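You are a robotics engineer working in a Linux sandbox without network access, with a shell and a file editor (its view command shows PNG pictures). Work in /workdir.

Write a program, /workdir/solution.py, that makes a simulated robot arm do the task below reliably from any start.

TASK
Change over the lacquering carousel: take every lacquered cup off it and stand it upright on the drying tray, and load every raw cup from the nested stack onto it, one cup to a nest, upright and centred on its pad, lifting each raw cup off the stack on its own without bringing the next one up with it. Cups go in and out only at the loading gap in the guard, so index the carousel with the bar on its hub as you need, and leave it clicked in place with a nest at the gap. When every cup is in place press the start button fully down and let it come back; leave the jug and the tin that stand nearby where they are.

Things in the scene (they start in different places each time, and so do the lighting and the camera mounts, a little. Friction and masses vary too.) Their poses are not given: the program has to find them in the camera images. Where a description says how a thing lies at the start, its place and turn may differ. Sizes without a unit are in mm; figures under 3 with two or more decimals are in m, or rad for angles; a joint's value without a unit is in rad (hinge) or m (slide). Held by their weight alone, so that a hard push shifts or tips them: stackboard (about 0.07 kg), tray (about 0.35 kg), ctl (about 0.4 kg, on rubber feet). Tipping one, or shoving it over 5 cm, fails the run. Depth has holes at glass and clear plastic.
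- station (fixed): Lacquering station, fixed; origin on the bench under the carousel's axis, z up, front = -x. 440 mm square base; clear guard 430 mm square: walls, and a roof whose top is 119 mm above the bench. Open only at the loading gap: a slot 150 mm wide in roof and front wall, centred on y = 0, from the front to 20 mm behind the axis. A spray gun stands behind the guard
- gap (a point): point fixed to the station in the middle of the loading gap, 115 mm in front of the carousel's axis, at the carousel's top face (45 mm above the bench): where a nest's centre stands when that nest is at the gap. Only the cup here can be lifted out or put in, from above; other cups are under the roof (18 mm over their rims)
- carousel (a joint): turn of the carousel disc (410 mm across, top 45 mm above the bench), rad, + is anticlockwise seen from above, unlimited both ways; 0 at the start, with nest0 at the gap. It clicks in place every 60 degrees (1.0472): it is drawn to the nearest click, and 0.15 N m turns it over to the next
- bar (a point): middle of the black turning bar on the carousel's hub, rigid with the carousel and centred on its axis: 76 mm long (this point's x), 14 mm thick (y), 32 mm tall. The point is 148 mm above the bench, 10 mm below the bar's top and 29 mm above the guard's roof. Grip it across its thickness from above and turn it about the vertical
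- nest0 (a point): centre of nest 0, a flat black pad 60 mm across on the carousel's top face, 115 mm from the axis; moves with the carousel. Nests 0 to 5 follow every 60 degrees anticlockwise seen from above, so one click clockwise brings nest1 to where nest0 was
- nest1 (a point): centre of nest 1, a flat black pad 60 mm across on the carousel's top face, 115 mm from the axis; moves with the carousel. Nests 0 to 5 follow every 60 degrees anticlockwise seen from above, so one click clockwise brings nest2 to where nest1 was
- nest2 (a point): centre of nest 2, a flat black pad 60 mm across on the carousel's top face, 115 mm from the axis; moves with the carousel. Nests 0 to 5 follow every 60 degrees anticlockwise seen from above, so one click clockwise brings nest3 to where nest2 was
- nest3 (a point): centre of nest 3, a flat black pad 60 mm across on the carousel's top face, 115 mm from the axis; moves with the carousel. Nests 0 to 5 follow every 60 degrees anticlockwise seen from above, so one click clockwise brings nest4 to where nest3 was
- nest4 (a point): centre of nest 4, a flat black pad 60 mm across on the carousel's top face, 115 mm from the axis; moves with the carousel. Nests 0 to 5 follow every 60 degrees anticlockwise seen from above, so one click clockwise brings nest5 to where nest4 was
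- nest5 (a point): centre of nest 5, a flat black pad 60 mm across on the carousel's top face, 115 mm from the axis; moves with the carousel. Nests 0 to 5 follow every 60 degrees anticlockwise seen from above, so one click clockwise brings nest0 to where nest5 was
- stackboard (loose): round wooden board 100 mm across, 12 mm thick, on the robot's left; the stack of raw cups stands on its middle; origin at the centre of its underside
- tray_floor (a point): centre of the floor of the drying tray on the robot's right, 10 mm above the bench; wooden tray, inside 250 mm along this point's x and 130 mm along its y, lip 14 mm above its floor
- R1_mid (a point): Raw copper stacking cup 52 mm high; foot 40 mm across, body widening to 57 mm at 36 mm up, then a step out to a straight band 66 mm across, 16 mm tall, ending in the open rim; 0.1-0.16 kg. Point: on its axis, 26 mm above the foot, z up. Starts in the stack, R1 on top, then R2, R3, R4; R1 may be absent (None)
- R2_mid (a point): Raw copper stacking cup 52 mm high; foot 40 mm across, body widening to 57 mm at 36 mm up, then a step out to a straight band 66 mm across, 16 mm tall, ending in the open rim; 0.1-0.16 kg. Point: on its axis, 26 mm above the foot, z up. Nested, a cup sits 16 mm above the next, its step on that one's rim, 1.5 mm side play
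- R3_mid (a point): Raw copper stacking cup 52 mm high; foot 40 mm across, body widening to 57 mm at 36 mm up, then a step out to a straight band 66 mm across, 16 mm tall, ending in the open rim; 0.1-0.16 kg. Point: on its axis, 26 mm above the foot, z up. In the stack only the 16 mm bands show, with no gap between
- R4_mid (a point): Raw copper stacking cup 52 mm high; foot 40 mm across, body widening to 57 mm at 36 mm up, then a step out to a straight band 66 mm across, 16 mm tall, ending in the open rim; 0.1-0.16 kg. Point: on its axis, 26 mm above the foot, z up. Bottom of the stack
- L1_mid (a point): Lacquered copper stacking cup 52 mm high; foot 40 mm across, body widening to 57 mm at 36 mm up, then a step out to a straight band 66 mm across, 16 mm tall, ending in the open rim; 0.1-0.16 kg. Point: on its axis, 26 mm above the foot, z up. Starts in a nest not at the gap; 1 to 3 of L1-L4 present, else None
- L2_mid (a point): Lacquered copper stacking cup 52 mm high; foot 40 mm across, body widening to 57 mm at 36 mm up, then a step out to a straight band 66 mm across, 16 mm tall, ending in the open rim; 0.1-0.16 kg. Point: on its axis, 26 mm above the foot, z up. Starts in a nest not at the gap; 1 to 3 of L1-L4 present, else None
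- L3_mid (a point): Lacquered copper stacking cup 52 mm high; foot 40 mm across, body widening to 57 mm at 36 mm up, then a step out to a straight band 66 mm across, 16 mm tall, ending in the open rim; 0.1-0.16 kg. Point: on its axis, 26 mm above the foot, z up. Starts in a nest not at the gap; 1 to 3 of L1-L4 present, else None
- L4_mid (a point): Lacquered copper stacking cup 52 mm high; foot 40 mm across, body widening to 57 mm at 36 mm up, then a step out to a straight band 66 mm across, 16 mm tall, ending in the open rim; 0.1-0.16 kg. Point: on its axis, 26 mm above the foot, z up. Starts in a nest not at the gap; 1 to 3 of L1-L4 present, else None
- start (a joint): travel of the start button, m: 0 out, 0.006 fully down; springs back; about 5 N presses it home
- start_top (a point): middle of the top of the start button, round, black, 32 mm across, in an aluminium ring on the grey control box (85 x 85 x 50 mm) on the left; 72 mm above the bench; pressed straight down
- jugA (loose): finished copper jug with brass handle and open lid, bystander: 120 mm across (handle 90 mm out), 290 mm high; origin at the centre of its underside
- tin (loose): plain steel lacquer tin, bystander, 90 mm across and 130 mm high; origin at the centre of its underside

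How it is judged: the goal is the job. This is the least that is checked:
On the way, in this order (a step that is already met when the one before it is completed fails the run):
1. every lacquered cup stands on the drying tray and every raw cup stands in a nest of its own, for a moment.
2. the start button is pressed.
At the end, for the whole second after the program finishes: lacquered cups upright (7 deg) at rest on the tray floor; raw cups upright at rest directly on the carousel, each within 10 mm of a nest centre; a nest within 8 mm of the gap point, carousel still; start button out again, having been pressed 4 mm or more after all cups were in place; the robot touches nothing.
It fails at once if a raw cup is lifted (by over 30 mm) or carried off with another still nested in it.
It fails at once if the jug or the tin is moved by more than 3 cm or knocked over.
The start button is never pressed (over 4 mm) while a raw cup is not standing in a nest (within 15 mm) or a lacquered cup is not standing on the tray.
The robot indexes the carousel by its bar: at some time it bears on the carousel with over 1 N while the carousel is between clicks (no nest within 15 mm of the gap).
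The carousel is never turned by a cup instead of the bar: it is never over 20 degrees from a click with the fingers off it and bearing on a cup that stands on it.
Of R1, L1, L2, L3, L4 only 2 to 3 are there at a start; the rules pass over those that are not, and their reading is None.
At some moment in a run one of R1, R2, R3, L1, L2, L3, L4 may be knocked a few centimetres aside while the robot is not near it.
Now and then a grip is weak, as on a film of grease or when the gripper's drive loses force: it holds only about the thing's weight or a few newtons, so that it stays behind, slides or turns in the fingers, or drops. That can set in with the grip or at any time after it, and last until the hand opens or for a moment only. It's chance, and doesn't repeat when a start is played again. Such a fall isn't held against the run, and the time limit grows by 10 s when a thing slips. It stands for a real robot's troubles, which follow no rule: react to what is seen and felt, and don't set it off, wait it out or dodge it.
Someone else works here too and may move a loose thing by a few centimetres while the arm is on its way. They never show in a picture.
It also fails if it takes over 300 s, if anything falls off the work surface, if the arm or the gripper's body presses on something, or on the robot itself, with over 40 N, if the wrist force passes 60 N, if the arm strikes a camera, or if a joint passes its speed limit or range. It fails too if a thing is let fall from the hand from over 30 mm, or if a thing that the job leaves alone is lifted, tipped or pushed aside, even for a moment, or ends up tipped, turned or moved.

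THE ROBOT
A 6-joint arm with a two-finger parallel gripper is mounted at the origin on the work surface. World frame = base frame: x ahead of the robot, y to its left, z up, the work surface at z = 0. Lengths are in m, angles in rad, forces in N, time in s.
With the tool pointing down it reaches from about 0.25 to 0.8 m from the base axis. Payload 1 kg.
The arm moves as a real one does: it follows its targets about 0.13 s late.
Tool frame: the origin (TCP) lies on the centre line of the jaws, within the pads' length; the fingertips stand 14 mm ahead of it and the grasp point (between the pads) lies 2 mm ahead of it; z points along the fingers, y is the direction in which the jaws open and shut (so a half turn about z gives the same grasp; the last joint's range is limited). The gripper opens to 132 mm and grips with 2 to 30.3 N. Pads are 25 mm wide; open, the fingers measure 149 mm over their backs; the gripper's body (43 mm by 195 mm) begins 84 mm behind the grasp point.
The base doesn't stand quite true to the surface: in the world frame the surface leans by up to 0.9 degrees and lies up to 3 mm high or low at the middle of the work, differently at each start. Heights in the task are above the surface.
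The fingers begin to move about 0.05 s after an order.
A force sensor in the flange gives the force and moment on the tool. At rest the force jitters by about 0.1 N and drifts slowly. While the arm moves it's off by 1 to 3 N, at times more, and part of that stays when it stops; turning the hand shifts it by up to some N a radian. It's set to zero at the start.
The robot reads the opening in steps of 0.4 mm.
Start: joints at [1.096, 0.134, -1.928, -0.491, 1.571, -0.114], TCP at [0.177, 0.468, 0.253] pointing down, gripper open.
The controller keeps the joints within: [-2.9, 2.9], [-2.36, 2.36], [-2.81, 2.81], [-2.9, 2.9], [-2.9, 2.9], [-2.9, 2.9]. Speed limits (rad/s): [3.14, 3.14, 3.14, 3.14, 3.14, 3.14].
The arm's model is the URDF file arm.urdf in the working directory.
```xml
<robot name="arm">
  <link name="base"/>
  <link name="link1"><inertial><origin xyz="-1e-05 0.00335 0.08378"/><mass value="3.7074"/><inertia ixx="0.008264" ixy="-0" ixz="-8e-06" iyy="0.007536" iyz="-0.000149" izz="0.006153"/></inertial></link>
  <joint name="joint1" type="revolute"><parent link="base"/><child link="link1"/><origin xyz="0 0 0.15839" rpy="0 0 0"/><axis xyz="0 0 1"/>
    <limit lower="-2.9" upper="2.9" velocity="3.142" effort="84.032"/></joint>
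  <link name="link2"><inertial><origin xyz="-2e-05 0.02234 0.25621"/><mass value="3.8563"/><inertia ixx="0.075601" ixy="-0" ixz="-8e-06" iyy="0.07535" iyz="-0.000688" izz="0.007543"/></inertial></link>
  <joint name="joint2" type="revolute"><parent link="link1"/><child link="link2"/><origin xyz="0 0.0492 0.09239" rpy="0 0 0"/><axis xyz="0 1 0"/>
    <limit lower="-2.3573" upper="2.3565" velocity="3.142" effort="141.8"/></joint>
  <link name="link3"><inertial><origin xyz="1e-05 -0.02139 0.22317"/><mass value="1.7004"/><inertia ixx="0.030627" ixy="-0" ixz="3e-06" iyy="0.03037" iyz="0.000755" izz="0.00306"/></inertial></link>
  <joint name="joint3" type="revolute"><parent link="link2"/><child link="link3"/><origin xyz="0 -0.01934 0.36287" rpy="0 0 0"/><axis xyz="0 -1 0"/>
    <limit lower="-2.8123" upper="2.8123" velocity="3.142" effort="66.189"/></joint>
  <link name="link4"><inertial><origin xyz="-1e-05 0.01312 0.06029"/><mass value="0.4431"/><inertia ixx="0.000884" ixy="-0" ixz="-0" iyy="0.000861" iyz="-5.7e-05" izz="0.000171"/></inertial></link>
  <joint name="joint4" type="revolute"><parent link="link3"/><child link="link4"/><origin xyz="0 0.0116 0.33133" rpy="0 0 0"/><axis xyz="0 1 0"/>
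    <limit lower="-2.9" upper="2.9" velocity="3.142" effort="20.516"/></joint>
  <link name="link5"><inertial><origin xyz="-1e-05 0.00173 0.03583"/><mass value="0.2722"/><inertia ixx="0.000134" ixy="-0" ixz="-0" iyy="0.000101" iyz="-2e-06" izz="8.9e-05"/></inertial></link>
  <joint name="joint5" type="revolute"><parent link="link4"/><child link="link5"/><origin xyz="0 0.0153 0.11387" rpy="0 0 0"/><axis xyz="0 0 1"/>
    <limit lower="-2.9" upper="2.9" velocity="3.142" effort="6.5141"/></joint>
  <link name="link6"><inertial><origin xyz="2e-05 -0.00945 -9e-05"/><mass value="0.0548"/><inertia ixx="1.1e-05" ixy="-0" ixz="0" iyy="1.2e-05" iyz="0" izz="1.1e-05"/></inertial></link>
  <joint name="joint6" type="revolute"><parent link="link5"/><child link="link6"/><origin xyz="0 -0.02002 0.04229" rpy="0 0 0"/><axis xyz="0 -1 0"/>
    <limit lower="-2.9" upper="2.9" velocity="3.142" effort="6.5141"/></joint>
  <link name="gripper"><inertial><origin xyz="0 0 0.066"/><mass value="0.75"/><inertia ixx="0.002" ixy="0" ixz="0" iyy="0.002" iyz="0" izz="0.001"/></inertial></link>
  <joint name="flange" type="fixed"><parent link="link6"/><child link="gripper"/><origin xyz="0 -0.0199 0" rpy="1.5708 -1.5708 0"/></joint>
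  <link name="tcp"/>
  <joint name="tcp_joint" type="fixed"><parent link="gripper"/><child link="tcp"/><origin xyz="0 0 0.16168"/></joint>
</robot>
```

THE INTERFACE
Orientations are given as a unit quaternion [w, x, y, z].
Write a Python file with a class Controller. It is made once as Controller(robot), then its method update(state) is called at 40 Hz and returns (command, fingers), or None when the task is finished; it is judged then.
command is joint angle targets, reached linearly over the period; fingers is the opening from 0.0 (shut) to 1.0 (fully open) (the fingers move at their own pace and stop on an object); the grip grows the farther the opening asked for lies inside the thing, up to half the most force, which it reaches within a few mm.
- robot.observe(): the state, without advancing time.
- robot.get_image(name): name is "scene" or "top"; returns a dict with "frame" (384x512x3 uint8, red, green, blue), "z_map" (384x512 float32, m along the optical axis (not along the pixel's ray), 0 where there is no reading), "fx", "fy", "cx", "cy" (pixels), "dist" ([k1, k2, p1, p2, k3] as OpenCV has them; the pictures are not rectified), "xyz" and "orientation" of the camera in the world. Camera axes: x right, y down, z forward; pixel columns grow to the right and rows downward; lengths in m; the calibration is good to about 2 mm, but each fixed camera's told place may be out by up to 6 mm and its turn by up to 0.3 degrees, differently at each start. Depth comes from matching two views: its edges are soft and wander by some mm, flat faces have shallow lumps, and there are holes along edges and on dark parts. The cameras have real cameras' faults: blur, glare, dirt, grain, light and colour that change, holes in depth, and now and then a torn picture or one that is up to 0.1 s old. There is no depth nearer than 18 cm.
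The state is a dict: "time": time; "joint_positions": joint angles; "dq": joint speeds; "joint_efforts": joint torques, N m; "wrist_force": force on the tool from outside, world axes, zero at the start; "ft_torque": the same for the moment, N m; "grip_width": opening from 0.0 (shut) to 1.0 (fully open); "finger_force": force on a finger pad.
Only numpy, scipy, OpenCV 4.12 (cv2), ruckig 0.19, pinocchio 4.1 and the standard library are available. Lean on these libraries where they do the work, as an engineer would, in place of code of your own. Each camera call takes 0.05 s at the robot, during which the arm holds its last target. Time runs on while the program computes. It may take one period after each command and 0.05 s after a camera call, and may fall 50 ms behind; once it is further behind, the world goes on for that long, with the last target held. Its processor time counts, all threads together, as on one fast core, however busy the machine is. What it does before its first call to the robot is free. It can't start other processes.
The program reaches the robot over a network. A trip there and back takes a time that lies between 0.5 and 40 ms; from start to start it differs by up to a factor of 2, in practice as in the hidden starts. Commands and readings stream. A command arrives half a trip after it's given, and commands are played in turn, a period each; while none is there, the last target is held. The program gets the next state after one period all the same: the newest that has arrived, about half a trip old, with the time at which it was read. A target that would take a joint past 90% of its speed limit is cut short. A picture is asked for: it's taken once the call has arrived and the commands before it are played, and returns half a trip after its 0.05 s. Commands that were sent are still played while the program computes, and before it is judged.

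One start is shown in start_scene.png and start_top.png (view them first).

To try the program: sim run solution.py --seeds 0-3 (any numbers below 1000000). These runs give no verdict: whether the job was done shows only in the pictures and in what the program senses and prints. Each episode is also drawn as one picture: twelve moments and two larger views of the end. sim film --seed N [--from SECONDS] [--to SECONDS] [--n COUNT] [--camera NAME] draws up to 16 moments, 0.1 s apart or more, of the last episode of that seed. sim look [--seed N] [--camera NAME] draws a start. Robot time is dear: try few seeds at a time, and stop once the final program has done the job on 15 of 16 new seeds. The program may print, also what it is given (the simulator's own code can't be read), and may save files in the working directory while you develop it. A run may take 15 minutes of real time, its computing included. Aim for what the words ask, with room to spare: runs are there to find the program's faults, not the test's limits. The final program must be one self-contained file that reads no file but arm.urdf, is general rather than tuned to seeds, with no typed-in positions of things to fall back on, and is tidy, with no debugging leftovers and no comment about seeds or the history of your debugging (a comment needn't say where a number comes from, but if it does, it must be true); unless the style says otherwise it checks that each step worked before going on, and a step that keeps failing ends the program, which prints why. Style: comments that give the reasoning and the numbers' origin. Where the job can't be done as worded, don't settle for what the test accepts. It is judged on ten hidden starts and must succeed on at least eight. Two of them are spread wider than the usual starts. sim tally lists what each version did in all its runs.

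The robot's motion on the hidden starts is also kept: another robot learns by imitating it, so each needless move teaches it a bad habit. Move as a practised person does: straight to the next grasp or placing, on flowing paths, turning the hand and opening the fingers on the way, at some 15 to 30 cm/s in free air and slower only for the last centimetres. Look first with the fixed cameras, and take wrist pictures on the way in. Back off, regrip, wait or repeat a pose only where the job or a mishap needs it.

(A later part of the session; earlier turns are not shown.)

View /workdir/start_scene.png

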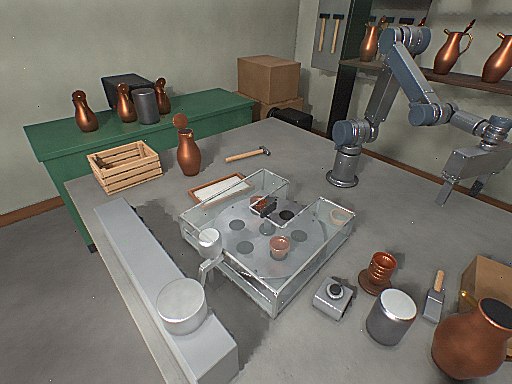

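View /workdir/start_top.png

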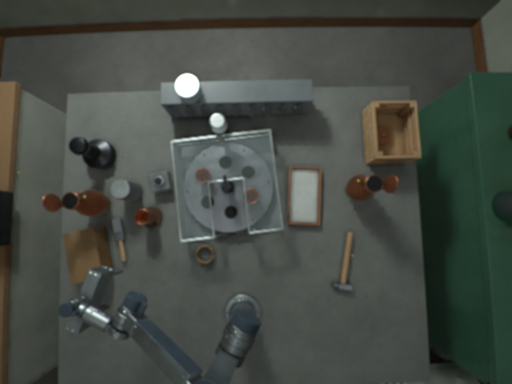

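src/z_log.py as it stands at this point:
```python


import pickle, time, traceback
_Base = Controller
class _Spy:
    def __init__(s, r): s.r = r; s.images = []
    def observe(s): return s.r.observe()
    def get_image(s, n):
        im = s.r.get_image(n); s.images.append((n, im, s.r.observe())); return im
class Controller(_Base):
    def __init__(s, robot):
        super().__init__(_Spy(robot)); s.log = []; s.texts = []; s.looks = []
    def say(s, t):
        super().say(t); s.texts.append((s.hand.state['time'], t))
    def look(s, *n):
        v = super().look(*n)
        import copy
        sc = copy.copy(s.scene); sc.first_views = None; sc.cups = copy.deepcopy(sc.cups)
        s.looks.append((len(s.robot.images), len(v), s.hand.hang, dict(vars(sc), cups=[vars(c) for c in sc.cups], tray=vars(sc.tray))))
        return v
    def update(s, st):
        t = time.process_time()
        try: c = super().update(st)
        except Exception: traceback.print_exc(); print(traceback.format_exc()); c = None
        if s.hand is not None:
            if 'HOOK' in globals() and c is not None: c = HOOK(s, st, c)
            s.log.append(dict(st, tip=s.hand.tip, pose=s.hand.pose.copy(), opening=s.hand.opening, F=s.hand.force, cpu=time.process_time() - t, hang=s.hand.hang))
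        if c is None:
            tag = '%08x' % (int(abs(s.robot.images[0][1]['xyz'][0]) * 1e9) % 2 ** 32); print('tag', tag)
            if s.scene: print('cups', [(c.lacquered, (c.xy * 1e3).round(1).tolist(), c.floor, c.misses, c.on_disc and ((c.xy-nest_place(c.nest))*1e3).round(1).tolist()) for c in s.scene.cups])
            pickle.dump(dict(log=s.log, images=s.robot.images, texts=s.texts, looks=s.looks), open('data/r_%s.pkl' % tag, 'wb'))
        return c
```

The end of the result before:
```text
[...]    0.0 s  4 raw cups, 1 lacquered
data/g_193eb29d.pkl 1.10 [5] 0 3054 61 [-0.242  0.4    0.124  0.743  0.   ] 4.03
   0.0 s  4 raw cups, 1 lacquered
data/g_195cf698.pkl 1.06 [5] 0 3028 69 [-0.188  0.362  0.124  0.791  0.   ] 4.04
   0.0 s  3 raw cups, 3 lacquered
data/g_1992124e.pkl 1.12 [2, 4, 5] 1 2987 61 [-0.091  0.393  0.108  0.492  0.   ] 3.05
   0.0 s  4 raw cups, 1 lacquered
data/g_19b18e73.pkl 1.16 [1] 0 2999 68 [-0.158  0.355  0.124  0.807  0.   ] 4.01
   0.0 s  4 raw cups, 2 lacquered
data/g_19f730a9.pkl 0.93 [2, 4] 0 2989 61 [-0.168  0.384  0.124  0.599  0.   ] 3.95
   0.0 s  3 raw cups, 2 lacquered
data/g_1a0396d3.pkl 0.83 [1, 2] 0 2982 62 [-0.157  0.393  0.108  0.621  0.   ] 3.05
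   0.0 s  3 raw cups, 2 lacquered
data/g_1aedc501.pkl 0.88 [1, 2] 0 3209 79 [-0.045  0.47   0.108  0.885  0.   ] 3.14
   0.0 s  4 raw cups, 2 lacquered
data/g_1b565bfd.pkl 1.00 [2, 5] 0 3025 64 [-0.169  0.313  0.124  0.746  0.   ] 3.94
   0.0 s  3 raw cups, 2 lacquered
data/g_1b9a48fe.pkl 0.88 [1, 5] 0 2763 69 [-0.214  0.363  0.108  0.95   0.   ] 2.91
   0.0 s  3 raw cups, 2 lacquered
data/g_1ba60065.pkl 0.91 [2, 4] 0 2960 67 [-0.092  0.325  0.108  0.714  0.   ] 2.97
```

```bash
cd /workdir; sim run devsol.py --seeds 0-1
```

```text
seed 0: ran (49.0 s, 1.54 s of it while the program computed)
  peaks (forces smoothed over 0.04 s; joint_speed as a share of its limit): {'wrist_N': 36.06, 'joint_speed': 0.52}
  printed:
       0.3 s  4 raw cups, 1 lacquered
       6.8 s  raw cup set in a nest
      10.3 s  carousel turned by -1 clicks
      16.1 s  lacquered cup set on the tray
      23.6 s  raw cup set in a nest
      27.3 s  carousel turned by -1 clicks
      33.4 s  raw cup set in a nest
      37.0 s  carousel turned by -1 clicks
      43.1 s  raw cup set in a nest
      46.6 s  button: 13.3 N at 67.6
      47.4 s  finished
    tag 19b18e73
    cups [(False, [114.2, -2.8], 0.045, 0, [-0.8, -2.8]), (True, [-1.1, -347.7], 0.01, 0, False), (False, [58.2, 97.7], 0.045, 0, [0.7, -1.9]), (False, [-59.8, 98.2], 0.045, 0, [-2.3, -1.4]), (False, [-115.0, 0.4], 0.045, 0, [-0.0, 0.4])]
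seed 1: ran (27.22 s, 0.8 s of it while the program computed)
  peaks (forces smoothed over 0.04 s; joint_speed as a share of its limit): {'wrist_N': 11.99, 'joint_speed': 0.37}
  printed:
       0.4 s  3 raw cups, 3 lacquered
       6.3 s  raw cup set in a nest
       9.8 s  carousel turned by 1 clicks
      16.1 s  lacquered cup set on the tray
      21.2 s  the fingers did not close on a cup
      22.7 s  the fingers did not close on a cup
      24.3 s  the fingers did not close on a cup
      25.9 s  the fingers did not close on a cup
    stopped: the fingers did not close on a cup, 4 times
    tag 1992124e
    cups [(True, [114.3, -2.6], 0.045, 0, [-0.7, -2.6]), (True, [-57.5, 99.4], 0.045, 0, [0.0, -0.2]), (False, [-61.1, -97.2], 0.045, 0, [-3.6, 2.4]), (True, [-23.8, -479.0], 0.01, 0, False)]
seed 0 drawn, picture: /workdir/pics/film_21_0.png
seed 1 drawn, picture: /workdir/pics/film_21_1.png
2 run
```

```bash
cd /workdir; cat > plot.py <<'E'
import pickle,sys,numpy as np,cv2
d=pickle.load(open('data/r_%s.pkl'%sys.argv[1],'rb')); L=d['log']; t=np.array([l['time'] for l in L])
t0,t1=(float(sys.argv[2]),float(sys.argv[3])) if len(sys.argv)>2 else (0,t[-1])
g=lambda k:np.array([l[k] for l in L]); tip=g('tip'); pose=g('pose')
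sp=np.linalg.norm(np.gradient(tip,axis=0),axis=1)/np.maximum(np.gradient(t),.02)
P=[('xy',[tip[:,0]*1e3,tip[:,1]*1e3]),('z',[tip[:,2]*1e3,pose[:,2]*1e3]),('speed',[sp*100]),('F',list(g('F').T)),('grip',[g('grip_width')*132,g('opening')*1e3]),('ff',[g('finger_force')]),('yaw,q6',[pose[:,3],g('joint_positions')[:,5]]),('cpu',[np.minimum(g('cpu'),.3)*1e3])]
W,H=1800,150; im=np.full((H*len(P)+20,W,3),255,np.uint8); m=(t>=t0)&(t<=t1); X=lambda x:(x-t0)/(t1-t0)*(W-60)+55
for k in np.arange(np.ceil(t0),t1,1 if t1-t0<30 else 5):
    cv2.line(im,(int(X(k)),0),(int(X(k)),H*len(P)),(220,220,220)); cv2.putText(im,'%d'%k,(int(X(k)),H*len(P)+14),0,.45,(0,0,0))
for i,(n,ys) in enumerate(P):
    lo,hi=min(y[m].min() for y in ys),max(y[m].max() for y in ys)+1e-6
    for v in np.linspace(lo,hi,5):
        y=int(i*H+H-8-(v-lo)/(hi-lo)*(H-16)); cv2.line(im,(55,y),(W,y),(235,235,235)); cv2.putText(im,'%.1f'%v,(0,y+3),0,.38,(0,0,0))
    for y,c in zip(ys,((0,0,220),(0,150,0),(220,0,0))): cv2.polylines(im,[np.c_[X(t[m]),i*H+H-8-(y[m]-lo)/(hi-lo)*(H-16)].astype(np.int32)],False,c,1,cv2.LINE_AA)
    cv2.putText(im,n,(60,i*H+15),0,.5,(0,0,0))
cv2.imwrite('pics/p.png',im)
E
cat > dump.py <<'E'
import pickle,sys,numpy as np
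np.set_printoptions(precision=1,suppress=True,linewidth=200)
d=pickle.load(open('data/r_%s.pkl'%sys.argv[1],'rb'))
for l in d['log'][::int(sys.argv[4]) if len(sys.argv)>4 else 1]:
    if float(sys.argv[2])<=l['time']<=float(sys.argv[3]): print('%.3f'%l['time'],l['tip']*1e3,l['pose'][:3]*1e3,'%.2f'%l['pose'][3],l['F'],'w %.1f/%.0f ff %.1f'%(l['grip_width']*132,l['opening']*1e3,l['finger_force']))
E
python3 plot.py 19b18e73; python3 dump.py 1992124e 19.9 21.6 2;echo; python3 dump.py 19b18e73 45.6 47
```

View /workdir/pics/p.png

View /workdir/pics/film_21_0.png

```text
19.933 [-86.9 344.8 160.3] [-90.9 379.1 128.7] 0.53 [-1.8 -0.6  0.3] w 92.0/92 ff 0.0
19.983 [-87.9 355.9 151.4] [-91.4 385.1 119.3] 0.53 [-2.7  0.2  0.5] w 92.0/92 ff 0.0
20.033 [-88.7 365.4 141.7] [-91.7 389.4 110.7] 0.52 [-2.2  0.   0.2] w 92.0/92 ff 0.0
20.083 [-89.5 373.3 131.9] [-91.9 392.1 103.5] 0.52 [-2.4  0.5  0.3] w 92.0/92 ff 0.0
20.133 [-90.2 379.4 122.3] [-92.  393.4  98.1] 0.52 [-2.3  0.6  0.4] w 92.0/92 ff 0.0
20.183 [-90.8 383.8 113.4] [-92.  393.9  94.6] 0.52 [-1.8  0.   0.2] w 92.0/92 ff 0.0
20.292 [-91.6 388.5  99.4] [-92.1 393.9  92.7] 0.52 [-1.5  0.2 -0.9] w 92.0/92 ff 0.0
20.342 [-91.8 389.5  96.2] [-92.1 393.4  91.5] 0.52 [-1.5 -0.1 -0.5] w 92.0/92 ff 0.0
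20.392 [-91.4 390.5  95. ] [-92.2 392.5  89.9] 0.52 [-1.3 -0.4  0.3] w 92.0/92 ff 0.0
20.442 [-91.1 391.3  94.3] [-92.3 391.7  87.8] 0.52 [-1.2 -0.2 -0.1] w 92.0/92 ff 0.0
20.492 [-90.6 391.8  93.7] [-92.3 391.5  85.3] 0.52 [-1.6 -0.5  0.1] w 92.0/92 ff 0.0
20.542 [-90.  392.3  93. ] [-92.3 391.5  82.8] 0.52 [-1.4 -0.4  0.8] w 92.0/92 ff 0.0
20.592 [-89.5 392.7  91.6] [-92.3 391.5  80.4] 0.52 [-1.6 -1.   0.9] w 92.0/92 ff 0.0
20.642 [-89.6 392.6  89. ] [-92.3 391.5  77.9] 0.52 [-1.9 -0.3  0.6] w 92.0/92 ff 0.0
20.692 [-90.2 392.2  85.7] [-92.3 391.5  75.5] 0.52 [-2.  -0.7  0.6] w 92.0/92 ff 0.0
20.742 [-90.8 391.7  82.2] [-92.3 391.5  73.1] 0.52 [-1.9 -0.4  0.2] w 92.0/92 ff 0.0
20.792 [-91.2 391.5  79.1] [-92.3 391.5  71.2] 0.52 [-1.7 -0.   0.6] w 92.0/92 ff 0.0
20.842 [-91.6 391.5  76.2] [-92.3 391.5  70.3] 0.52 [-1.5 -0.6  0.1] w 92.0/92 ff 0.0
20.892 [-91.8 391.5  73.7] [-92.3 391.5  70. ] 0.52 [-2.  -0.9 -0.3] w 92.0/92 ff 0.0
20.942 [-92.1 391.4  71.7] [-92.3 391.5  70. ] 0.52 [-1.6 -0.2 -0.3] w 92.0/56 ff 0.0
21.175 [-92.1 391.6  70.2] [-92.3 391.5  70. ] 0.52 [-0.3 -0.4  0.1] w 62.7/92 ff 15.2
21.225 [-92.1 391.6  70.1] [-92.3 391.5  70. ] 0.52 [-1.  -1.5  0.1] w 62.7/92 ff 15.1
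21.275 [-92.2 391.6  70.1] [-92.3 391.5  70. ] 0.52 [-1.3 -0.3  0. ] w 66.6/92 ff 0.0
21.325 [-92.2 391.6  70.1] [-92.3 391.5  70. ] 0.52 [-1.3 -0.5  0.1] w 75.8/92 ff 0.0
21.375 [-92.2 391.6  70.1] [-92.3 391.5  70. ] 0.52 [-1.4 -0.6  0.2] w 85.7/92 ff 0.0
21.425 [-92.2 391.6  70.1] [-92.3 391.5  70.1] 0.52 [-1.2 -0.4  0.4] w 89.6/92 ff 0.0
21.475 [-92.2 391.6  70.1] [-92.3 391.5  71.1] 0.52 [-1.3 -0.1  0.4] w 91.2/92 ff 0.0
21.525 [-92.2 391.6  70.1] [-92.3 391.5  73.4] 0.52 [-1.3 -0.4  0.3] w 91.6/92 ff 0.0
21.575 [-92.2 391.6  70.1] [-92.3 391.5  76.8] 0.52 [-1.7 -0.3  0.2] w 92.0/92 ff 0.0

45.617 [-33.9 306.6  95.6] [-34.1 306.6  85.4] 0.00 [ 4.2 -4.   0.1] w 0.4/0 ff 0.0
45.642 [-33.7 306.8  94. ] [-34.1 306.6  84.5] 0.00 [ 4.  -3.4 -0.1] w 0.4/0 ff 0.0
45.667 [-33.5 306.9  92.4] [-34.1 306.6  83.7] 0.00 [ 3.7 -3.6 -0.1] w 0.4/0 ff 0.0
45.692 [-33.3 307.   90.8] [-34.1 306.6  83. ] 0.00 [ 3.7 -4.   0.3] w 0.4/0 ff 0.0
45.717 [-33.1 307.1  89.4] [-34.1 306.6  82.1] 0.00 [ 4.3 -3.   0.1] w 0.4/0 ff 0.0
45.742 [-33.  307.2  88.2] [-34.1 306.6  81.1] 0.00 [ 4.1 -3.7  0. ] w 0.4/0 ff 0.0
45.767 [-32.8 307.3  87.1] [-34.1 306.6  80.1] 0.00 [ 3.8 -3.5  0.1] w 0.4/0 ff 0.0
45.792 [-32.7 307.4  86.2] [-34.1 306.6  79. ] 0.00 [ 4.1 -3.9  0.4] w 0.4/0 ff 0.0
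45.817 [-32.6 307.5  85.4] [-34.1 306.6  77.9] 0.00 [ 4.1 -3.6  0.3] w 0.4/0 ff 0.0
45.842 [-32.6 307.5  84.5] [-34.1 306.6  76.9] 0.00 [ 4.2 -3.8  0.5] w 0.4/0 ff 0.0
45.867 [-32.6 307.4  83.6] [-34.1 306.6  75.9] 0.00 [ 4.4 -3.7  0.1] w 0.4/0 ff 0.0
45.892 [-32.7 307.4  82.6] [-34.1 306.6  75.1] 0.00 [ 4.2 -4.   0.2] w 0.4/0 ff 0.0
45.917 [-32.8 307.3  81.6] [-34.1 306.6  74.6] 0.00 [ 4.2 -3.2  0.2] w 0.4/0 ff 0.0
45.942 [-32.9 307.2  80.4] [-34.1 306.6  74.2] 0.00 [ 4.6 -3.8 -0.5] w 0.4/0 ff 0.0
45.967 [-33.1 307.1  79.2] [-34.1 306.6  74. ] 0.00 [ 4.3 -4.   0.1] w 0.4/0 ff 0.0
45.992 [-33.3 307.1  78.1] [-34.1 306.6  73.7] 0.00 [ 4.1 -3.8 -0.1] w 0.4/0 ff 0.0
46.017 [-33.6 307.   77. ] [-34.1 306.6  73.4] 0.00 [ 4.6 -3.7  0. ] w 0.4/0 ff 0.0
46.042 [-33.7 306.9  76. ] [-34.1 306.6  73.1] 0.00 [ 4.7 -4.  -0.2] w 0.4/0 ff 0.0
46.067 [-33.9 306.9  75.2] [-34.1 306.6  72.7] 0.00 [ 4.2 -3.8 -0.2] w 0.4/0 ff 0.0
46.092 [-34.  306.8  74.6] [-34.1 306.6  72.3] 0.00 [ 4.2 -4.1  0.3] w 0.4/0 ff 0.0
46.117 [-34.  306.8  74.2] [-34.1 306.6  72. ] 0.00 [ 4.1 -4.2  0.6] w 0.4/0 ff 0.0
46.142 [-34.  306.8  73.8] [-34.1 306.6  71.6] 0.00 [ 4.1 -3.6  0.4] w 0.4/0 ff 0.0
46.167 [-34.  306.8  73.6] [-34.1 306.6  71.2] 0.00 [ 3.4 -4.5  1.9] w 0.4/0 ff 0.7
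46.192 [-33.9 306.9  73.5] [-34.1 306.6  70.8] 0.00 [ 3.2 -4.8  1.8] w 0.4/0 ff 0.7
46.217 [-33.8 306.9  73.3] [-34.1 306.6  70.5] 0.00 [ 3.7 -4.7  2.2] w 0.4/0 ff 0.8
46.242 [-33.8 307.   73.1] [-34.1 306.6  70.1] 0.00 [ 3.2 -4.9  2.3] w 0.4/0 ff 0.9
46.267 [-33.8 307.   72.8] [-34.1 306.6  69.7] 0.00 [ 3.1 -4.9  2.3] w 0.4/0 ff 0.9
46.292 [-33.8 307.   72.5] [-34.1 306.6  69.4] 0.00 [ 3.2 -4.7  2.1] w 0.4/0 ff 1.0
46.317 [-33.8 307.   72.1] [-34.1 306.6  69. ] 0.00 [ 3.  -5.   2.4] w 0.4/0 ff 1.1
46.342 [-33.8 307.   71.7] [-34.1 306.6  68.6] 0.00 [ 2.5 -4.5  2.3] w 0.4/0 ff 1.3
46.367 [-33.8 307.   71.4] [-34.1 306.6  68.2] 0.00 [ 2.8 -4.5  2.8] w 0.4/0 ff 1.4
46.392 [-33.8 307.   71. ] [-34.1 306.6  67.9] 0.00 [ 2.5 -4.6  3.2] w 0.4/0 ff 1.5
46.417 [-33.8 307.   70.6] [-34.1 306.6  67.5] 0.00 [ 2.4 -4.6  2.9] w 0.4/0 ff 1.6
46.442 [-33.8 307.   70.2] [-34.1 306.6  67.1] 0.00 [ 2.5 -4.5  3.4] w 0.4/0 ff 1.7
46.467 [-33.8 307.   69.8] [-34.1 306.6  66.8] 0.00 [ 3.1 -4.5  3.3] w 0.4/0 ff 1.8
46.492 [-33.8 307.   69.5] [-34.1 306.6  66.4] 0.00 [ 2.4 -4.3  3.5] w 0.4/0 ff 1.9
46.517 [-33.8 307.   69.1] [-34.1 306.6  66. ] 0.00 [ 2.2 -4.6  4. ] w 0.4/0 ff 2.0
46.542 [-33.8 307.   68.7] [-34.1 306.6  65.6] 0.00 [ 2.  -4.5  4.3] w 0.4/0 ff 2.1
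46.567 [-33.8 307.   68.3] [-34.1 306.6  65.3] 0.00 [ 2.1 -4.6  5.1] w 0.4/0 ff 2.2
46.592 [-33.7 307.   68. ] [-34.1 306.6  64.9] 0.00 [ 2.4 -4.8  5.2] w 0.4/0 ff 2.3
46.617 [-33.7 307.   67.6] [-34.1 306.6  64.5] 0.00 [ 0.9 -6.1  8.9] w 0.4/0 ff 4.8
46.642 [-33.6 307.1  67.6] [-34.1 306.6  64.5] 0.00 [-2.6 -8.8 13.5] w 0.4/0 ff 6.5
46.667 [-33.6 307.1  67.6] [-34.1 306.6  64.5] 0.00 [-4.5 -9.9 15.3] w 0.4/0 ff 7.3
46.692 [-33.6 307.1  67.5] [-34.1 306.6  64.5] 0.00 [ -5.3 -10.5  16.2] w 0.4/0 ff 7.9
46.717 [-33.5 307.1  67.5] [-34.1 306.6  64.5] 0.00 [ -6.2 -11.5  16.9] w 0.4/0 ff 8.2
46.742 [-33.5 307.2  67.5] [-34.1 306.6  64.5] 0.00 [ -7.2 -12.3  17.6] w 0.4/0 ff 8.6
46.767 [-33.5 307.2  67.5] [-34.1 306.6  64.6] 0.00 [ -7.5 -12.4  18.1] w 0.4/0 ff 8.9
46.792 [-33.5 307.2  67.5] [-34.1 306.6  64.9] 0.00 [ -7.3 -11.8  17.9] w 0.4/0 ff 8.9
46.817 [-33.4 307.2  67.5] [-34.1 306.6  65.3] 0.00 [ -6.9 -11.7  17.2] w 0.4/0 ff 8.4
46.842 [-33.4 307.2  67.5] [-34.1 306.6  66.1] 0.00 [ -7.  -11.7  17.8] w 0.4/0 ff 8.7
46.867 [-33.4 307.2  67.5] [-34.1 306.6  67.2] 0.00 [ -6.9 -11.8  18. ] w 0.4/0 ff 8.9
46.892 [-33.4 307.2  67.5] [-34.1 306.6  68.7] 0.00 [ -6.9 -12.   18.3] w 0.4/0 ff 8.9
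46.917 [-33.4 307.2  67.5] [-34.1 306.6  70.7] 0.00 [ -6.9 -11.8  18.1] w 0.4/0 ff 8.9
46.942 [-33.4 307.2  67.5] [-34.1 306.6  73.2] 0.00 [ -6.9 -11.8  18.2] w 0.4/0 ff 8.9
46.967 [-33.4 307.2  67.5] [-34.1 306.6  76. ] 0.00 [ -6.9 -11.8  18.1] w 0.4/0 ff 8.9
46.992 [-33.5 307.2  67.5] [-34.1 306.6  79.1] 0.00 [ -5.6 -10.7  17.7] w 0.4/0 ff 8.8
```

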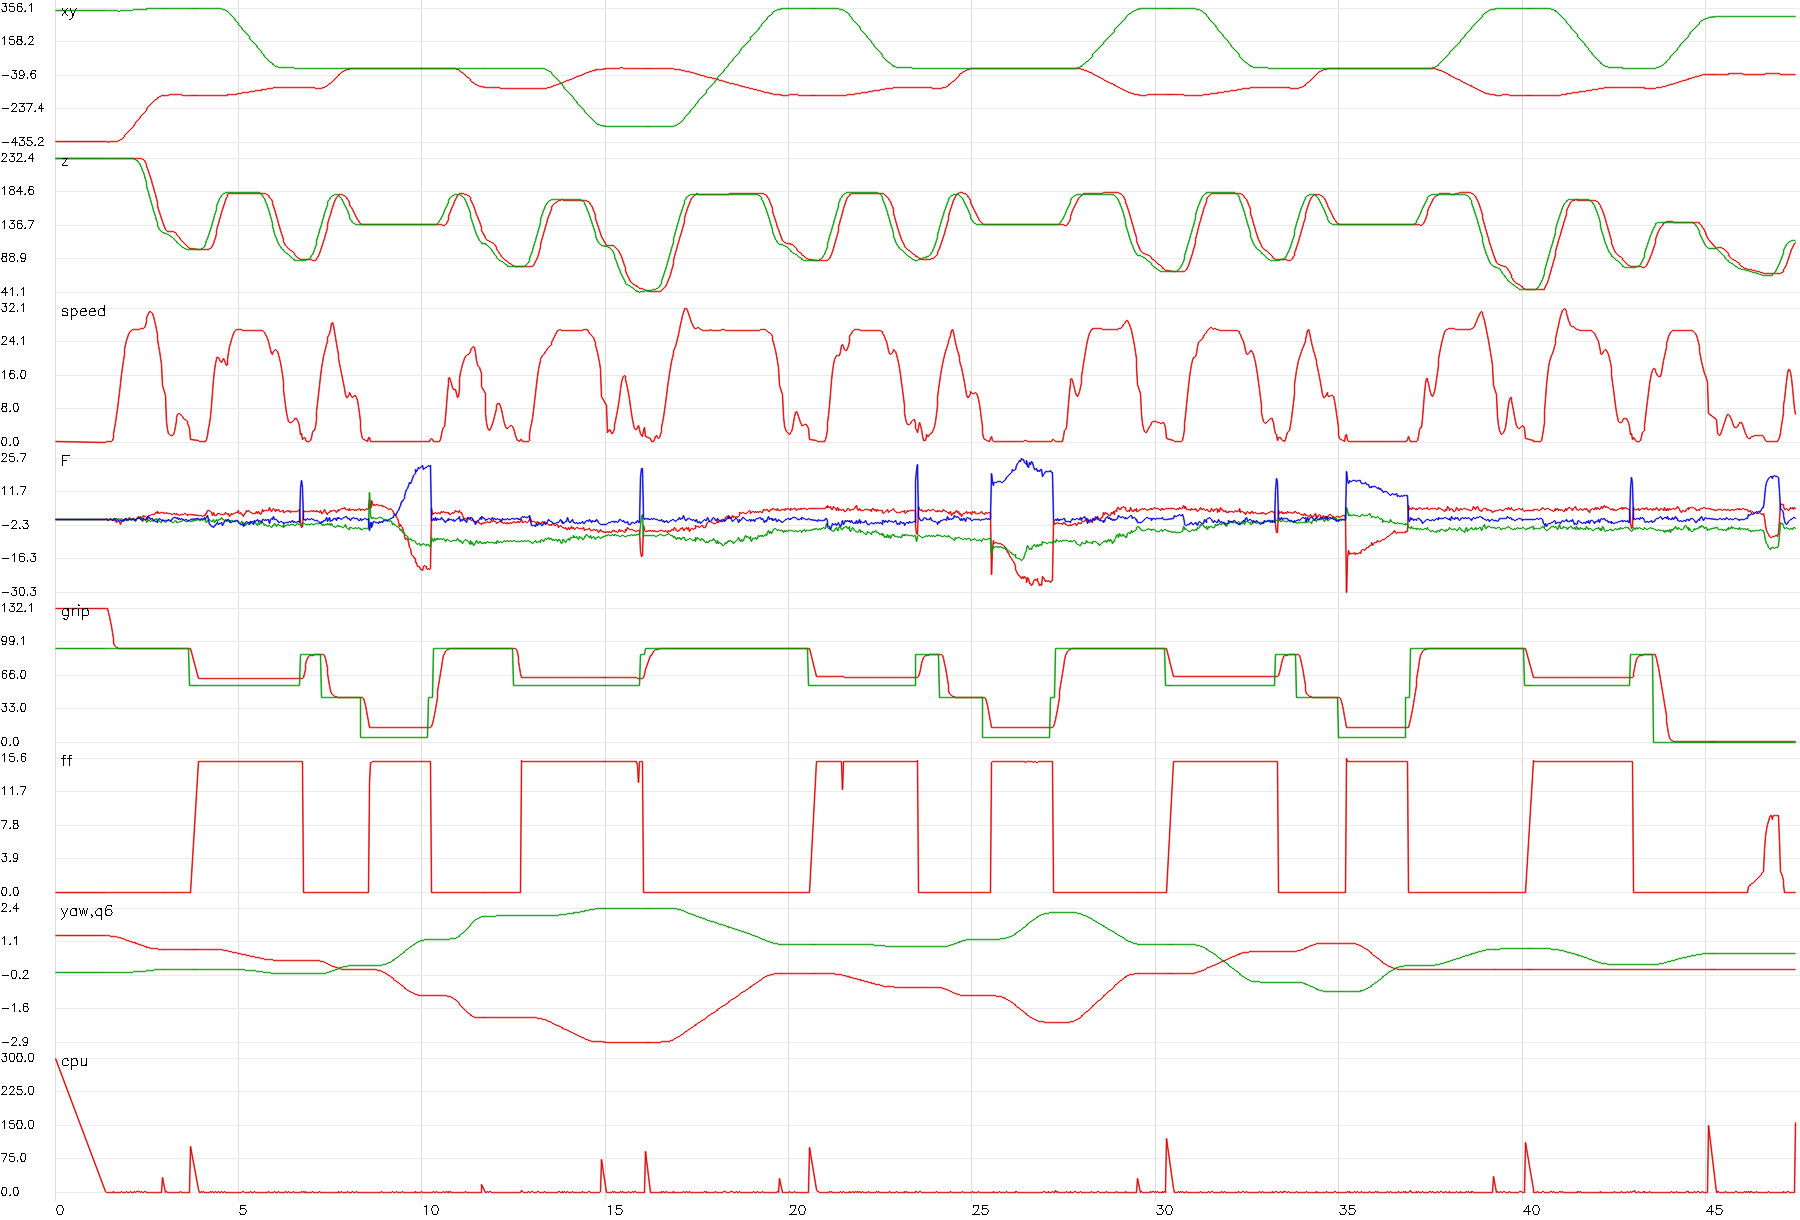

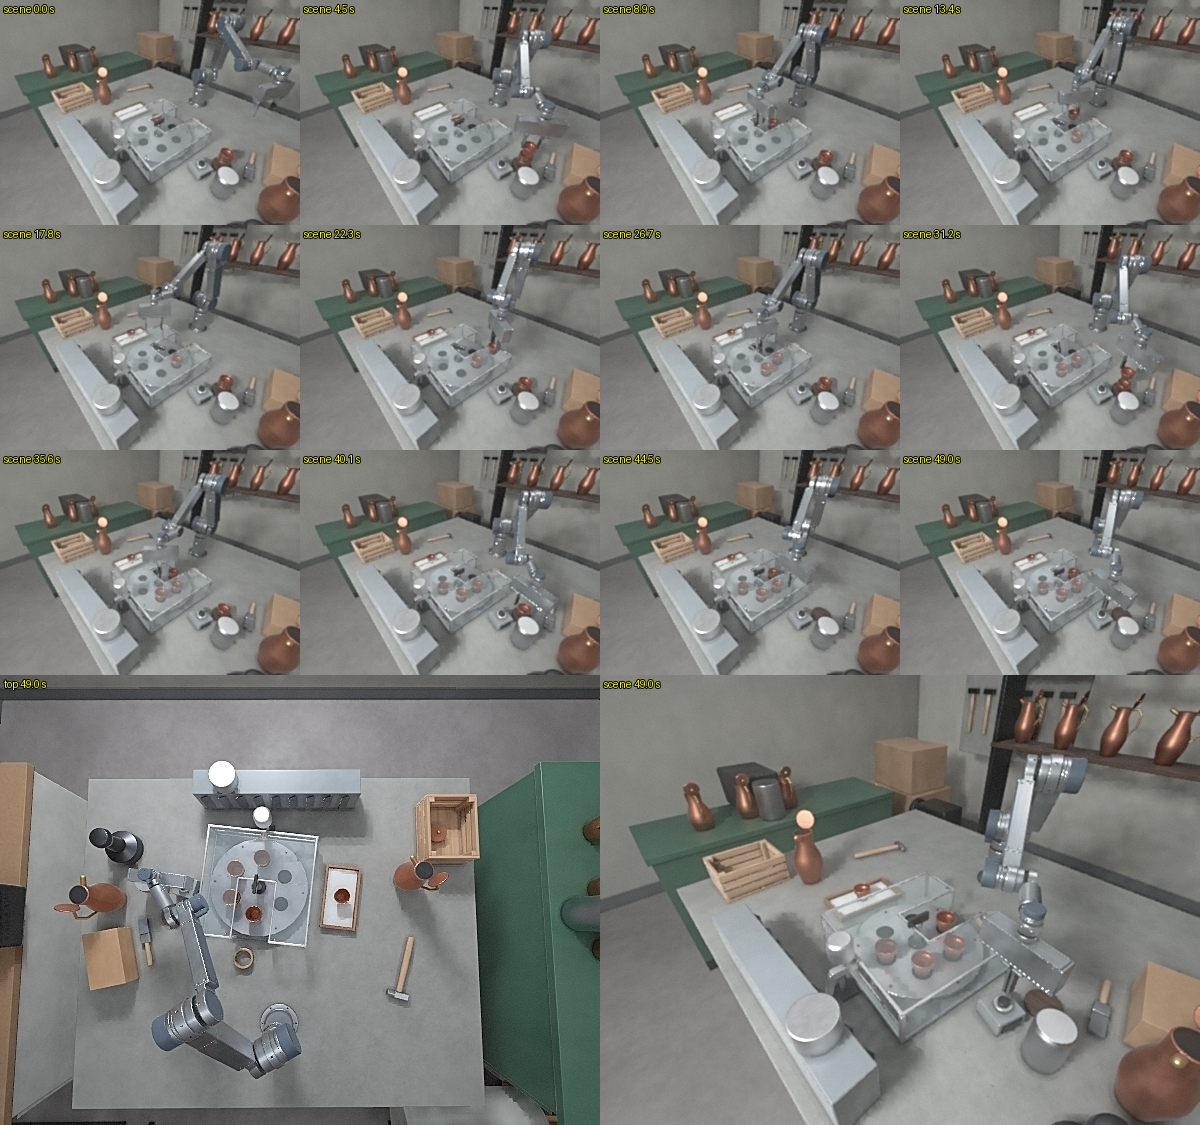

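```bash
cd /workdir; python3 dump.py 19b18e73 8.2 10.5 4;echo; python3 dump.py 19b18e73 25.2 27.4 4; echo; python3 dump.py 19b18e73 35 35.5 1;echo; python3 dump.py 19b18e73 6.4 7.0 1;echo;  python3 dump.py 1992124e 5.9 6.5 2; python3 dump.py 1992124e 7.9 10 4
```

```text
8.217 [  0.7   0.1 147.6] [ -0.    0.  137.3] -0.00 [ 3.8 -3.6  0.4] w 44.0/44 ff 0.0
8.317 [ -0.4  -0.2 139.3] [ -0.   0. 137.] -0.00 [ 4.1 -3.8 -0.1] w 44.0/44 ff 0.0
8.417 [ -0.2  -0.2 137.4] [ -0.   0. 137.] -0.00 [ 4.1 -3.9  0.1] w 43.2/4 ff 0.0
8.517 [  0.2  -0.1 137.6] [ -0.   0. 137.] -0.00 [ 4.1 -3.9  0. ] w 25.4/4 ff 0.0
8.617 [  0.3   0.4 137.7] [ -0.   0. 137.] -0.00 [ 5.6  0.4 -1.4] w 13.9/4 ff 15.0
8.717 [  0.4   0.4 137.6] [ -0.   0. 137.] -0.01 [ 6.2  0.6 -1. ] w 13.9/4 ff 15.2
8.817 [  0.4   0.4 137.6] [ -0.   0. 137.] -0.03 [ 5.8  0.7 -1.5] w 13.9/4 ff 15.2
8.917 [  0.4   0.4 137.6] [ -0.   0. 137.] -0.08 [ 5.7  0.5 -0.9] w 13.9/4 ff 15.2
9.017 [  0.4   0.4 137.6] [ -0.   0. 137.] -0.15 [ 5.2  0.2 -0.5] w 13.9/4 ff 15.2
9.117 [  0.4   0.3 137.6] [ -0.   0. 137.] -0.25 [ 4.4 -1.   0. ] w 13.9/4 ff 15.2
9.217 [  0.4   0.2 137.6] [ -0.   0. 137.] -0.36 [ 2.7 -2.2  0.8] w 13.9/4 ff 15.2
9.317 [  0.4   0.2 137.6] [ -0.   0. 137.] -0.48 [ 0.7 -2.7  2.5] w 13.9/4 ff 15.2
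9.417 [  0.3   0.1 137.6] [ -0.   0. 137.] -0.60 [-2.  -4.4  6. ] w 13.9/4 ff 15.1
9.517 [  0.3  -0.  137.6] [ -0.   0. 137.] -0.71 [-6.4 -5.8  8.8] w 13.9/4 ff 15.1
9.617 [  0.2  -0.1 137.6] [ -0.   0. 137.] -0.82 [-8.3 -7.  13. ] w 13.9/4 ff 15.1
9.717 [  0.2  -0.2 137.6] [ -0.   0. 137.] -0.91 [-14.4  -8.7  15.7] w 13.9/4 ff 15.1
9.817 [  0.1  -0.2 137.6] [ -0.   0. 137.] -0.98 [-16.5  -9.1  19.4] w 13.9/4 ff 15.2
9.917 [  0.1  -0.3 137.5] [ -0.   0. 137.] -1.02 [-19.6 -10.1  21.5] w 13.9/4 ff 15.2
10.017 [  0.1  -0.3 137.5] [ -0.   0. 137.] -1.04 [-21.4 -10.6  22.4] w 13.9/4 ff 15.1
10.117 [  0.   -0.3 137.5] [ -0.   0. 137.] -1.05 [-19.6 -10.8  21.8] w 13.9/4 ff 15.1
10.217 [  0.   -0.3 137.5] [ -0.   0. 137.] -1.05 [-20.9 -11.2  22.2] w 13.9/44 ff 15.1
10.317 [  0.1  -0.6 137.1] [ -0.   0. 137.] -1.05 [ 2.6 -9.4  0.5] w 22.2/92 ff 0.0
10.417 [  0.   -0.5 137.1] [ -0.    0.  138.5] -1.05 [ 2.6 -8.4  0.4] w 44.0/92 ff 0.0

25.275 [ -0.1  -0.1 139.1] [ -0.   0. 137.] -1.05 [ 2.6 -8.4  0.1] w 44.0/44 ff 0.0
25.375 [  0.2  -0.1 137.9] [ -0.   0. 137.] -1.05 [ 2.7 -8.2  0.3] w 43.2/4 ff 0.0
25.475 [  0.4  -0.1 138.1] [ -0.   0. 137.] -1.05 [ 2.8 -7.9  0.1] w 25.4/4 ff 0.0
25.575 [  0.1  -0.5 137.9] [ -0.   0. 137.] -1.05 [ -8.7 -11.1  14.2] w 13.9/4 ff 15.1
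25.675 [  0.1  -0.5 137.9] [ -0.   0. 137.] -1.06 [ -9.8 -11.3  15.4] w 13.9/4 ff 15.1
25.775 [  0.1  -0.5 137.9] [ -0.   0. 137.] -1.08 [-10.1 -11.2  15.8] w 13.9/4 ff 15.1
25.875 [  0.1  -0.5 137.9] [ -0.   0. 137.] -1.13 [-11.2 -11.7  16.3] w 13.9/4 ff 15.1
25.975 [  0.   -0.5 137.9] [ -0.   0. 137.] -1.20 [-13.6 -12.8  17.9] w 13.9/4 ff 15.2
26.075 [  0.   -0.5 137.9] [ -0.   0. 137.] -1.30 [-16.2 -13.9  19.7] w 13.9/4 ff 15.2
26.175 [ -0.   -0.6 137.8] [ -0.   0. 137.] -1.41 [-19.7 -14.8  20.9] w 14.3/4 ff 15.2
26.275 [ -0.1  -0.7 137.8] [ -0.   0. 137.] -1.53 [-23.3 -16.2  23.9] w 14.3/4 ff 15.2
26.375 [ -0.2  -0.7 137.7] [ -0.   0. 137.] -1.64 [-23.7 -16.6  25.1] w 14.3/4 ff 15.2
26.475 [ -0.4  -0.5 137.5] [ -0.   0. 137.] -1.76 [-24.9 -12.8  22.8] w 13.9/4 ff 15.1
26.575 [ -0.5  -0.4 137.5] [ -0.   0. 137.] -1.87 [-26.7 -12.6  23.9] w 13.9/4 ff 15.1
26.675 [ -0.6  -0.3 137.4] [ -0.   0. 137.] -1.96 [-25.9 -10.8  22.3] w 13.9/4 ff 15.1
26.775 [ -0.6  -0.2 137.3] [ -0.   0. 137.] -2.03 [-24.9 -10.5  20.1] w 13.9/4 ff 15.1
26.875 [ -0.7  -0.2 137.3] [ -0.   0. 137.] -2.07 [-27.3 -10.5  20.8] w 13.9/4 ff 15.1
26.975 [ -0.7  -0.1 137.3] [ -0.   0. 137.] -2.09 [-25.   -9.7  19.3] w 13.9/4 ff 15.1
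27.075 [ -0.7  -0.1 137.3] [ -0.   0. 137.] -2.09 [-25.7  -9.6  19.9] w 13.9/4 ff 15.1
27.175 [ -0.7  -0.1 137.3] [ -0.   0. 137.] -2.09 [-25.4  -9.5  19.5] w 13.9/44 ff 15.1
27.275 [ -0.4  -0.3 137.2] [ -0.   0. 137.] -2.09 [-1.7 -9.7  0.1] w 22.2/92 ff 0.0
27.375 [ -0.3  -0.3 137.1] [ -0.    0.  138.5] -2.09 [-1.8 -9.1 -0. ] w 44.0/92 ff 0.0

35.008 [ -0.4  -0.2 137.8] [ -0.   0. 137.] 1.05 [ 1.3 -0.1 -0.6] w 44.0/4 ff 0.0
35.033 [ -0.3  -0.2 137.5] [ -0.   0. 137.] 1.05 [ 1.   0.1 -0.4] w 44.0/4 ff 0.0
35.058 [ -0.2  -0.2 137.5] [ -0.   0. 137.] 1.05 [ 1.2 -0.1 -0.1] w 43.2/4 ff 0.0
35.083 [  0.   -0.2 137.5] [ -0.   0. 137.] 1.05 [ 1.4 -0.4  0.1] w 40.1/4 ff 0.0
35.108 [  0.1  -0.1 137.6] [ -0.   0. 137.] 1.05 [ 1.6  0.1 -0.1] w 35.7/4 ff 0.0
35.133 [  0.2  -0.1 137.7] [ -0.   0. 137.] 1.05 [ 1.5  0.1 -0.1] w 30.9/4 ff 0.0
35.158 [  0.2  -0.1 137.7] [ -0.   0. 137.] 1.05 [ 1.5 -0.3 -0.1] w 25.4/4 ff 0.0
35.183 [  0.3  -0.1 137.7] [ -0.   0. 137.] 1.05 [1.  0.2 0. ] w 19.8/4 ff 0.0
35.208 [ -0.2   0.4 137.5] [ -0.   0. 137.] 1.05 [-30.3   4.9  19.9] w 14.3/4 ff 15.6
35.233 [ -0.3   0.5 137.5] [ -0.   0. 137.] 1.05 [-15.7   3.7  16.3] w 13.9/4 ff 15.1
35.258 [ -0.3   0.6 137.5] [ -0.   0. 137.] 1.05 [-13.2   1.8  15.1] w 13.9/4 ff 15.1
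35.283 [ -0.3   0.6 137.5] [ -0.   0. 137.] 1.05 [-14.1   1.9  15.8] w 13.9/4 ff 15.1
35.308 [ -0.3   0.6 137.5] [ -0.   0. 137.] 1.04 [-14.4   1.8  16.2] w 13.9/4 ff 15.1
35.333 [ -0.3   0.6 137.5] [ -0.   0. 137.] 1.04 [-14.3   1.8  16. ] w 13.9/4 ff 15.1
35.358 [ -0.3   0.6 137.5] [ -0.   0. 137.] 1.04 [-14.1   1.8  16. ] w 13.9/4 ff 15.1
35.383 [ -0.3   0.6 137.5] [ -0.   0. 137.] 1.03 [-14.    1.8  16.3] w 13.9/4 ff 15.1
35.408 [ -0.3   0.6 137.5] [ -0.   0. 137.] 1.03 [-14.2   2.   16.3] w 13.9/4 ff 15.1
35.433 [ -0.3   0.6 137.5] [ -0.   0. 137.] 1.02 [-13.9   1.7  16.2] w 13.9/4 ff 15.1
35.458 [ -0.3   0.6 137.5] [ -0.   0. 137.] 1.01 [-14.5   1.7  16.3] w 13.9/4 ff 15.1
35.483 [ -0.3   0.6 137.5] [ -0.   0. 137.] 1.00 [-14.3   1.5  16.1] w 13.9/4 ff 15.1

6.417 [-115.     2.4  101. ] [-115.     0.    91.6] 0.37 [ 3.1 -2.1 -1.1] w 63.1/56 ff 15.1
6.442 [-114.8    2.3   99.9] [-115.     0.    90.4] 0.37 [ 3.4 -2.  -1. ] w 63.1/56 ff 15.1
6.467 [-114.7    2.1   98.7] [-115.     0.    89.2] 0.37 [ 3.1 -2.2 -0.5] w 63.1/56 ff 15.1
6.492 [-114.6    1.9   97.4] [-115.     0.    88.2] 0.37 [ 3.4 -2.1 -1.1] w 63.1/56 ff 15.1
6.517 [-114.5    1.7   96.1] [-115.     0.    87.3] 0.37 [ 3.2 -2.6 -1. ] w 63.1/56 ff 15.1
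6.542 [-114.6    1.5   94.7] [-115.     0.    86.7] 0.37 [ 3.3 -2.4 -0.7] w 63.1/56 ff 15.1
6.567 [-114.6    1.3   93.3] [-115.     0.    86.3] 0.37 [ 3.2 -2.7 -1.2] w 63.1/56 ff 15.1
6.592 [-114.7    1.1   91.9] [-115.     0.    86.1] 0.37 [ 3.5 -2.1 -1.2] w 63.1/56 ff 15.1
6.617 [-114.8    0.9   90.6] [-115.    0.   86.] 0.37 [ 3.5 -1.7 -0.9] w 63.1/56 ff 15.1
6.642 [-114.9    0.7   89.3] [-115.    0.   86.] 0.37 [ 3.8 -2.2 -0.9] w 63.1/56 ff 15.1
6.667 [-115.1    0.6   88.3] [-115.    0.   86.] 0.37 [ 4.  -2.1 -1.3] w 63.1/56 ff 15.1
6.692 [-115.1    0.5   87.5] [-115.    0.   86.] 0.37 [-1.6 -2.  12.8] w 63.1/86 ff 15.2
6.717 [-114.5    0.8   87.6] [-115.     0.    86.1] 0.37 [-3.2 -2.2 16.5] w 63.1/86 ff 15.2
6.742 [-114.2    0.9   87.7] [-115.     0.    86.2] 0.37 [-3.1 -1.4 13.4] w 63.1/86 ff 15.2
6.767 [-114.2    0.9   87.6] [-115.     0.    86.3] 0.37 [ 3.9 -1.7 -0.1] w 63.9/86 ff 0.0
6.792 [-114.3    0.8   87.4] [-115.     0.    86.5] 0.37 [ 3.2 -1.7  0.1] w 67.0/86 ff 0.0
6.817 [-114.4    0.7   87.1] [-115.     0.    86.5] 0.37 [ 3.4 -2.  -0.3] w 71.4/86 ff 0.0
6.842 [-114.4    0.6   87. ] [-115.     0.    86.6] 0.37 [ 3.5 -2.1 -0.1] w 76.1/86 ff 0.0
6.867 [-114.5    0.6   86.9] [-115.     0.    86.9] 0.37 [ 3.3 -2.  -0.2] w 80.1/86 ff 0.0
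6.892 [-114.4    0.6   87. ] [-115.     0.    87.3] 0.37 [ 3.5 -2.2  0.5] w 82.5/86 ff 0.0
6.917 [-114.4    0.5   87. ] [-115.    0.   88.] 0.37 [ 3.2 -2.1  0.1] w 84.1/86 ff 0.0
6.942 [-114.4    0.5   86.9] [-115.     0.    89.1] 0.37 [ 3.3 -1.9 -0.1] w 84.9/86 ff 0.0
6.967 [-114.4    0.5   87. ] [-115.     0.    90.7] 0.37 [ 3.2 -2.1  0.2] w 85.3/86 ff 0.0
6.992 [-114.5    0.4   86.9] [-115.     0.    92.7] 0.37 [ 3.8 -1.9  0.4] w 85.7/86 ff 0.0

5.933 [-114.2    0.1   98.5] [-115.    -0.    89.2] 0.41 [-2.  -0.1 -1.1] w 63.1/56 ff 15.1
5.983 [-114.1    0.    96. ] [-115.    -0.    87.3] 0.41 [-3.1 -0.6 -1.1] w 63.1/56 ff 15.1
6.033 [-114.3    0.    93.2] [-115.    -0.    86.3] 0.41 [-2.1 -0.8 -0.5] w 63.1/56 ff 15.1
6.083 [-114.6    0.    90.5] [-115.   -0.   86.] 0.41 [-1.5 -0.6 -0.9] w 63.1/56 ff 15.1
6.133 [-114.9    0.    88.2] [-115.   -0.   86.] 0.41 [-1.7  0.1 -1.6] w 63.1/56 ff 15.1
6.183 [-114.3   -0.    87.5] [-115.    -0.    86.1] 0.41 [-6.2  0.7 11.4] w 63.1/86 ff 15.2
6.233 [-114.1   -0.2   87.4] [-115.    -0.    86.4] 0.41 [-1.8 -0.2 -0.1] w 63.9/86 ff 0.0
6.283 [-114.3   -0.1   87. ] [-115.    -0.    86.6] 0.41 [-2.6  0.1 -0.5] w 71.0/86 ff 0.0
6.333 [-114.4   -0.1   86.9] [-115.    -0.    86.9] 0.41 [-2.8  0.3 -0.2] w 80.1/86 ff 0.0
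6.383 [-114.4   -0.1   86.9] [-115.    -0.    88.1] 0.41 [-2.6  0.1 -0.2] w 84.1/86 ff 0.0
6.433 [-114.4   -0.1   86.9] [-115.    -0.    90.7] 0.41 [-2.   0.4  0.4] w 85.3/86 ff 0.0
6.483 [-114.9   -0.    86.5] [-114.9   -0.    95.2] 0.41 [-1.7 -0.3 -0.2] w 85.7/86 ff 0.0
7.983 [  0.2  -0.6 137.9] [ -0.  -0. 137.] 0.00 [-3.2 -0.3  0.3] w 30.9/4 ff 0.0
8.083 [  0.2  -1.9 137.9] [ -0.  -0. 137.] 0.00 [-3.  -7.6 -0.8] w 14.3/4 ff 15.1
8.183 [  0.2  -1.9 137.8] [ -0.  -0. 137.] 0.01 [-9.3 -6.2  6.4] w 13.9/4 ff 15.2
8.283 [  0.2  -1.9 137.8] [ -0.  -0. 137.] 0.02 [-9.4 -6.6  6. ] w 13.9/4 ff 15.2
8.383 [  0.2  -1.9 137.8] [ -0.  -0. 137.] 0.07 [-9.7 -6.7  6.6] w 13.9/4 ff 15.2
8.483 [  0.2  -1.9 137.8] [ -0.  -0. 137.] 0.13 [-9.3 -6.9  5.9] w 13.9/4 ff 15.2
8.583 [  0.2  -2.  137.8] [ -0.  -0. 137.] 0.22 [-9.3 -7.2  5.7] w 13.9/4 ff 15.2
8.683 [  0.2  -2.  137.8] [ -0.  -0. 137.] 0.33 [-8.8 -8.1  5.3] w 13.9/4 ff 15.2
8.783 [  0.2  -2.  137.8] [ -0.  -0. 137.] 0.45 [-7.6 -8.9  4.9] w 13.9/4 ff 15.2
8.883 [  0.2  -2.  137.9] [ -0.  -0. 137.] 0.57 [ -6.8 -10.1   4.3] w 13.9/4 ff 15.2
8.983 [  0.2  -2.1 137.9] [ -0.  -0. 137.] 0.69 [ -4.6 -10.2   2.9] w 13.9/4 ff 15.2
9.083 [  0.2  -2.1 137.9] [ -0.  -0. 137.] 0.80 [ -2.6 -11.1   1.8] w 13.9/4 ff 15.2
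9.183 [  0.2  -2.1 137.9] [ -0.  -0. 137.] 0.89 [ -0.2 -10.7   0.4] w 13.9/4 ff 15.2
9.283 [  0.3  -2.2 137.9] [ -0.  -0. 137.] 0.97 [  1.3 -10.4  -1.1] w 13.9/4 ff 15.2
9.383 [  0.3  -2.2 137.9] [ -0.  -0. 137.] 1.01 [  1.5 -11.2  -2.5] w 13.9/4 ff 15.1
9.483 [  0.3  -2.2 137.9] [ -0.  -0. 137.] 1.04 [  3.  -11.   -3.1] w 13.9/4 ff 15.1
9.583 [  0.3  -2.2 137.9] [ -0.  -0. 137.] 1.05 [  1.  -10.2  -0. ] w 13.9/4 ff 15.1
9.683 [  0.3  -2.2 137.9] [ -0.  -0. 137.] 1.05 [  1.8 -10.6  -0.5] w 13.9/44 ff 15.1
9.783 [  0.4  -0.6 137.8] [ -0.  -0. 137.] 1.05 [-0.2 -0.4 -0.3] w 17.8/44 ff 0.0
9.883 [  0.4  -0.4 137.8] [ -0.   -0.  137.7] 1.05 [-0.5 -0.1  0.2] w 38.1/92 ff 0.0
9.983 [  0.4  -0.3 137.8] [ -0.   -0.  142.9] 1.05 [-0.4  0.1 -0. ] w 61.9/92 ff 0.0
```

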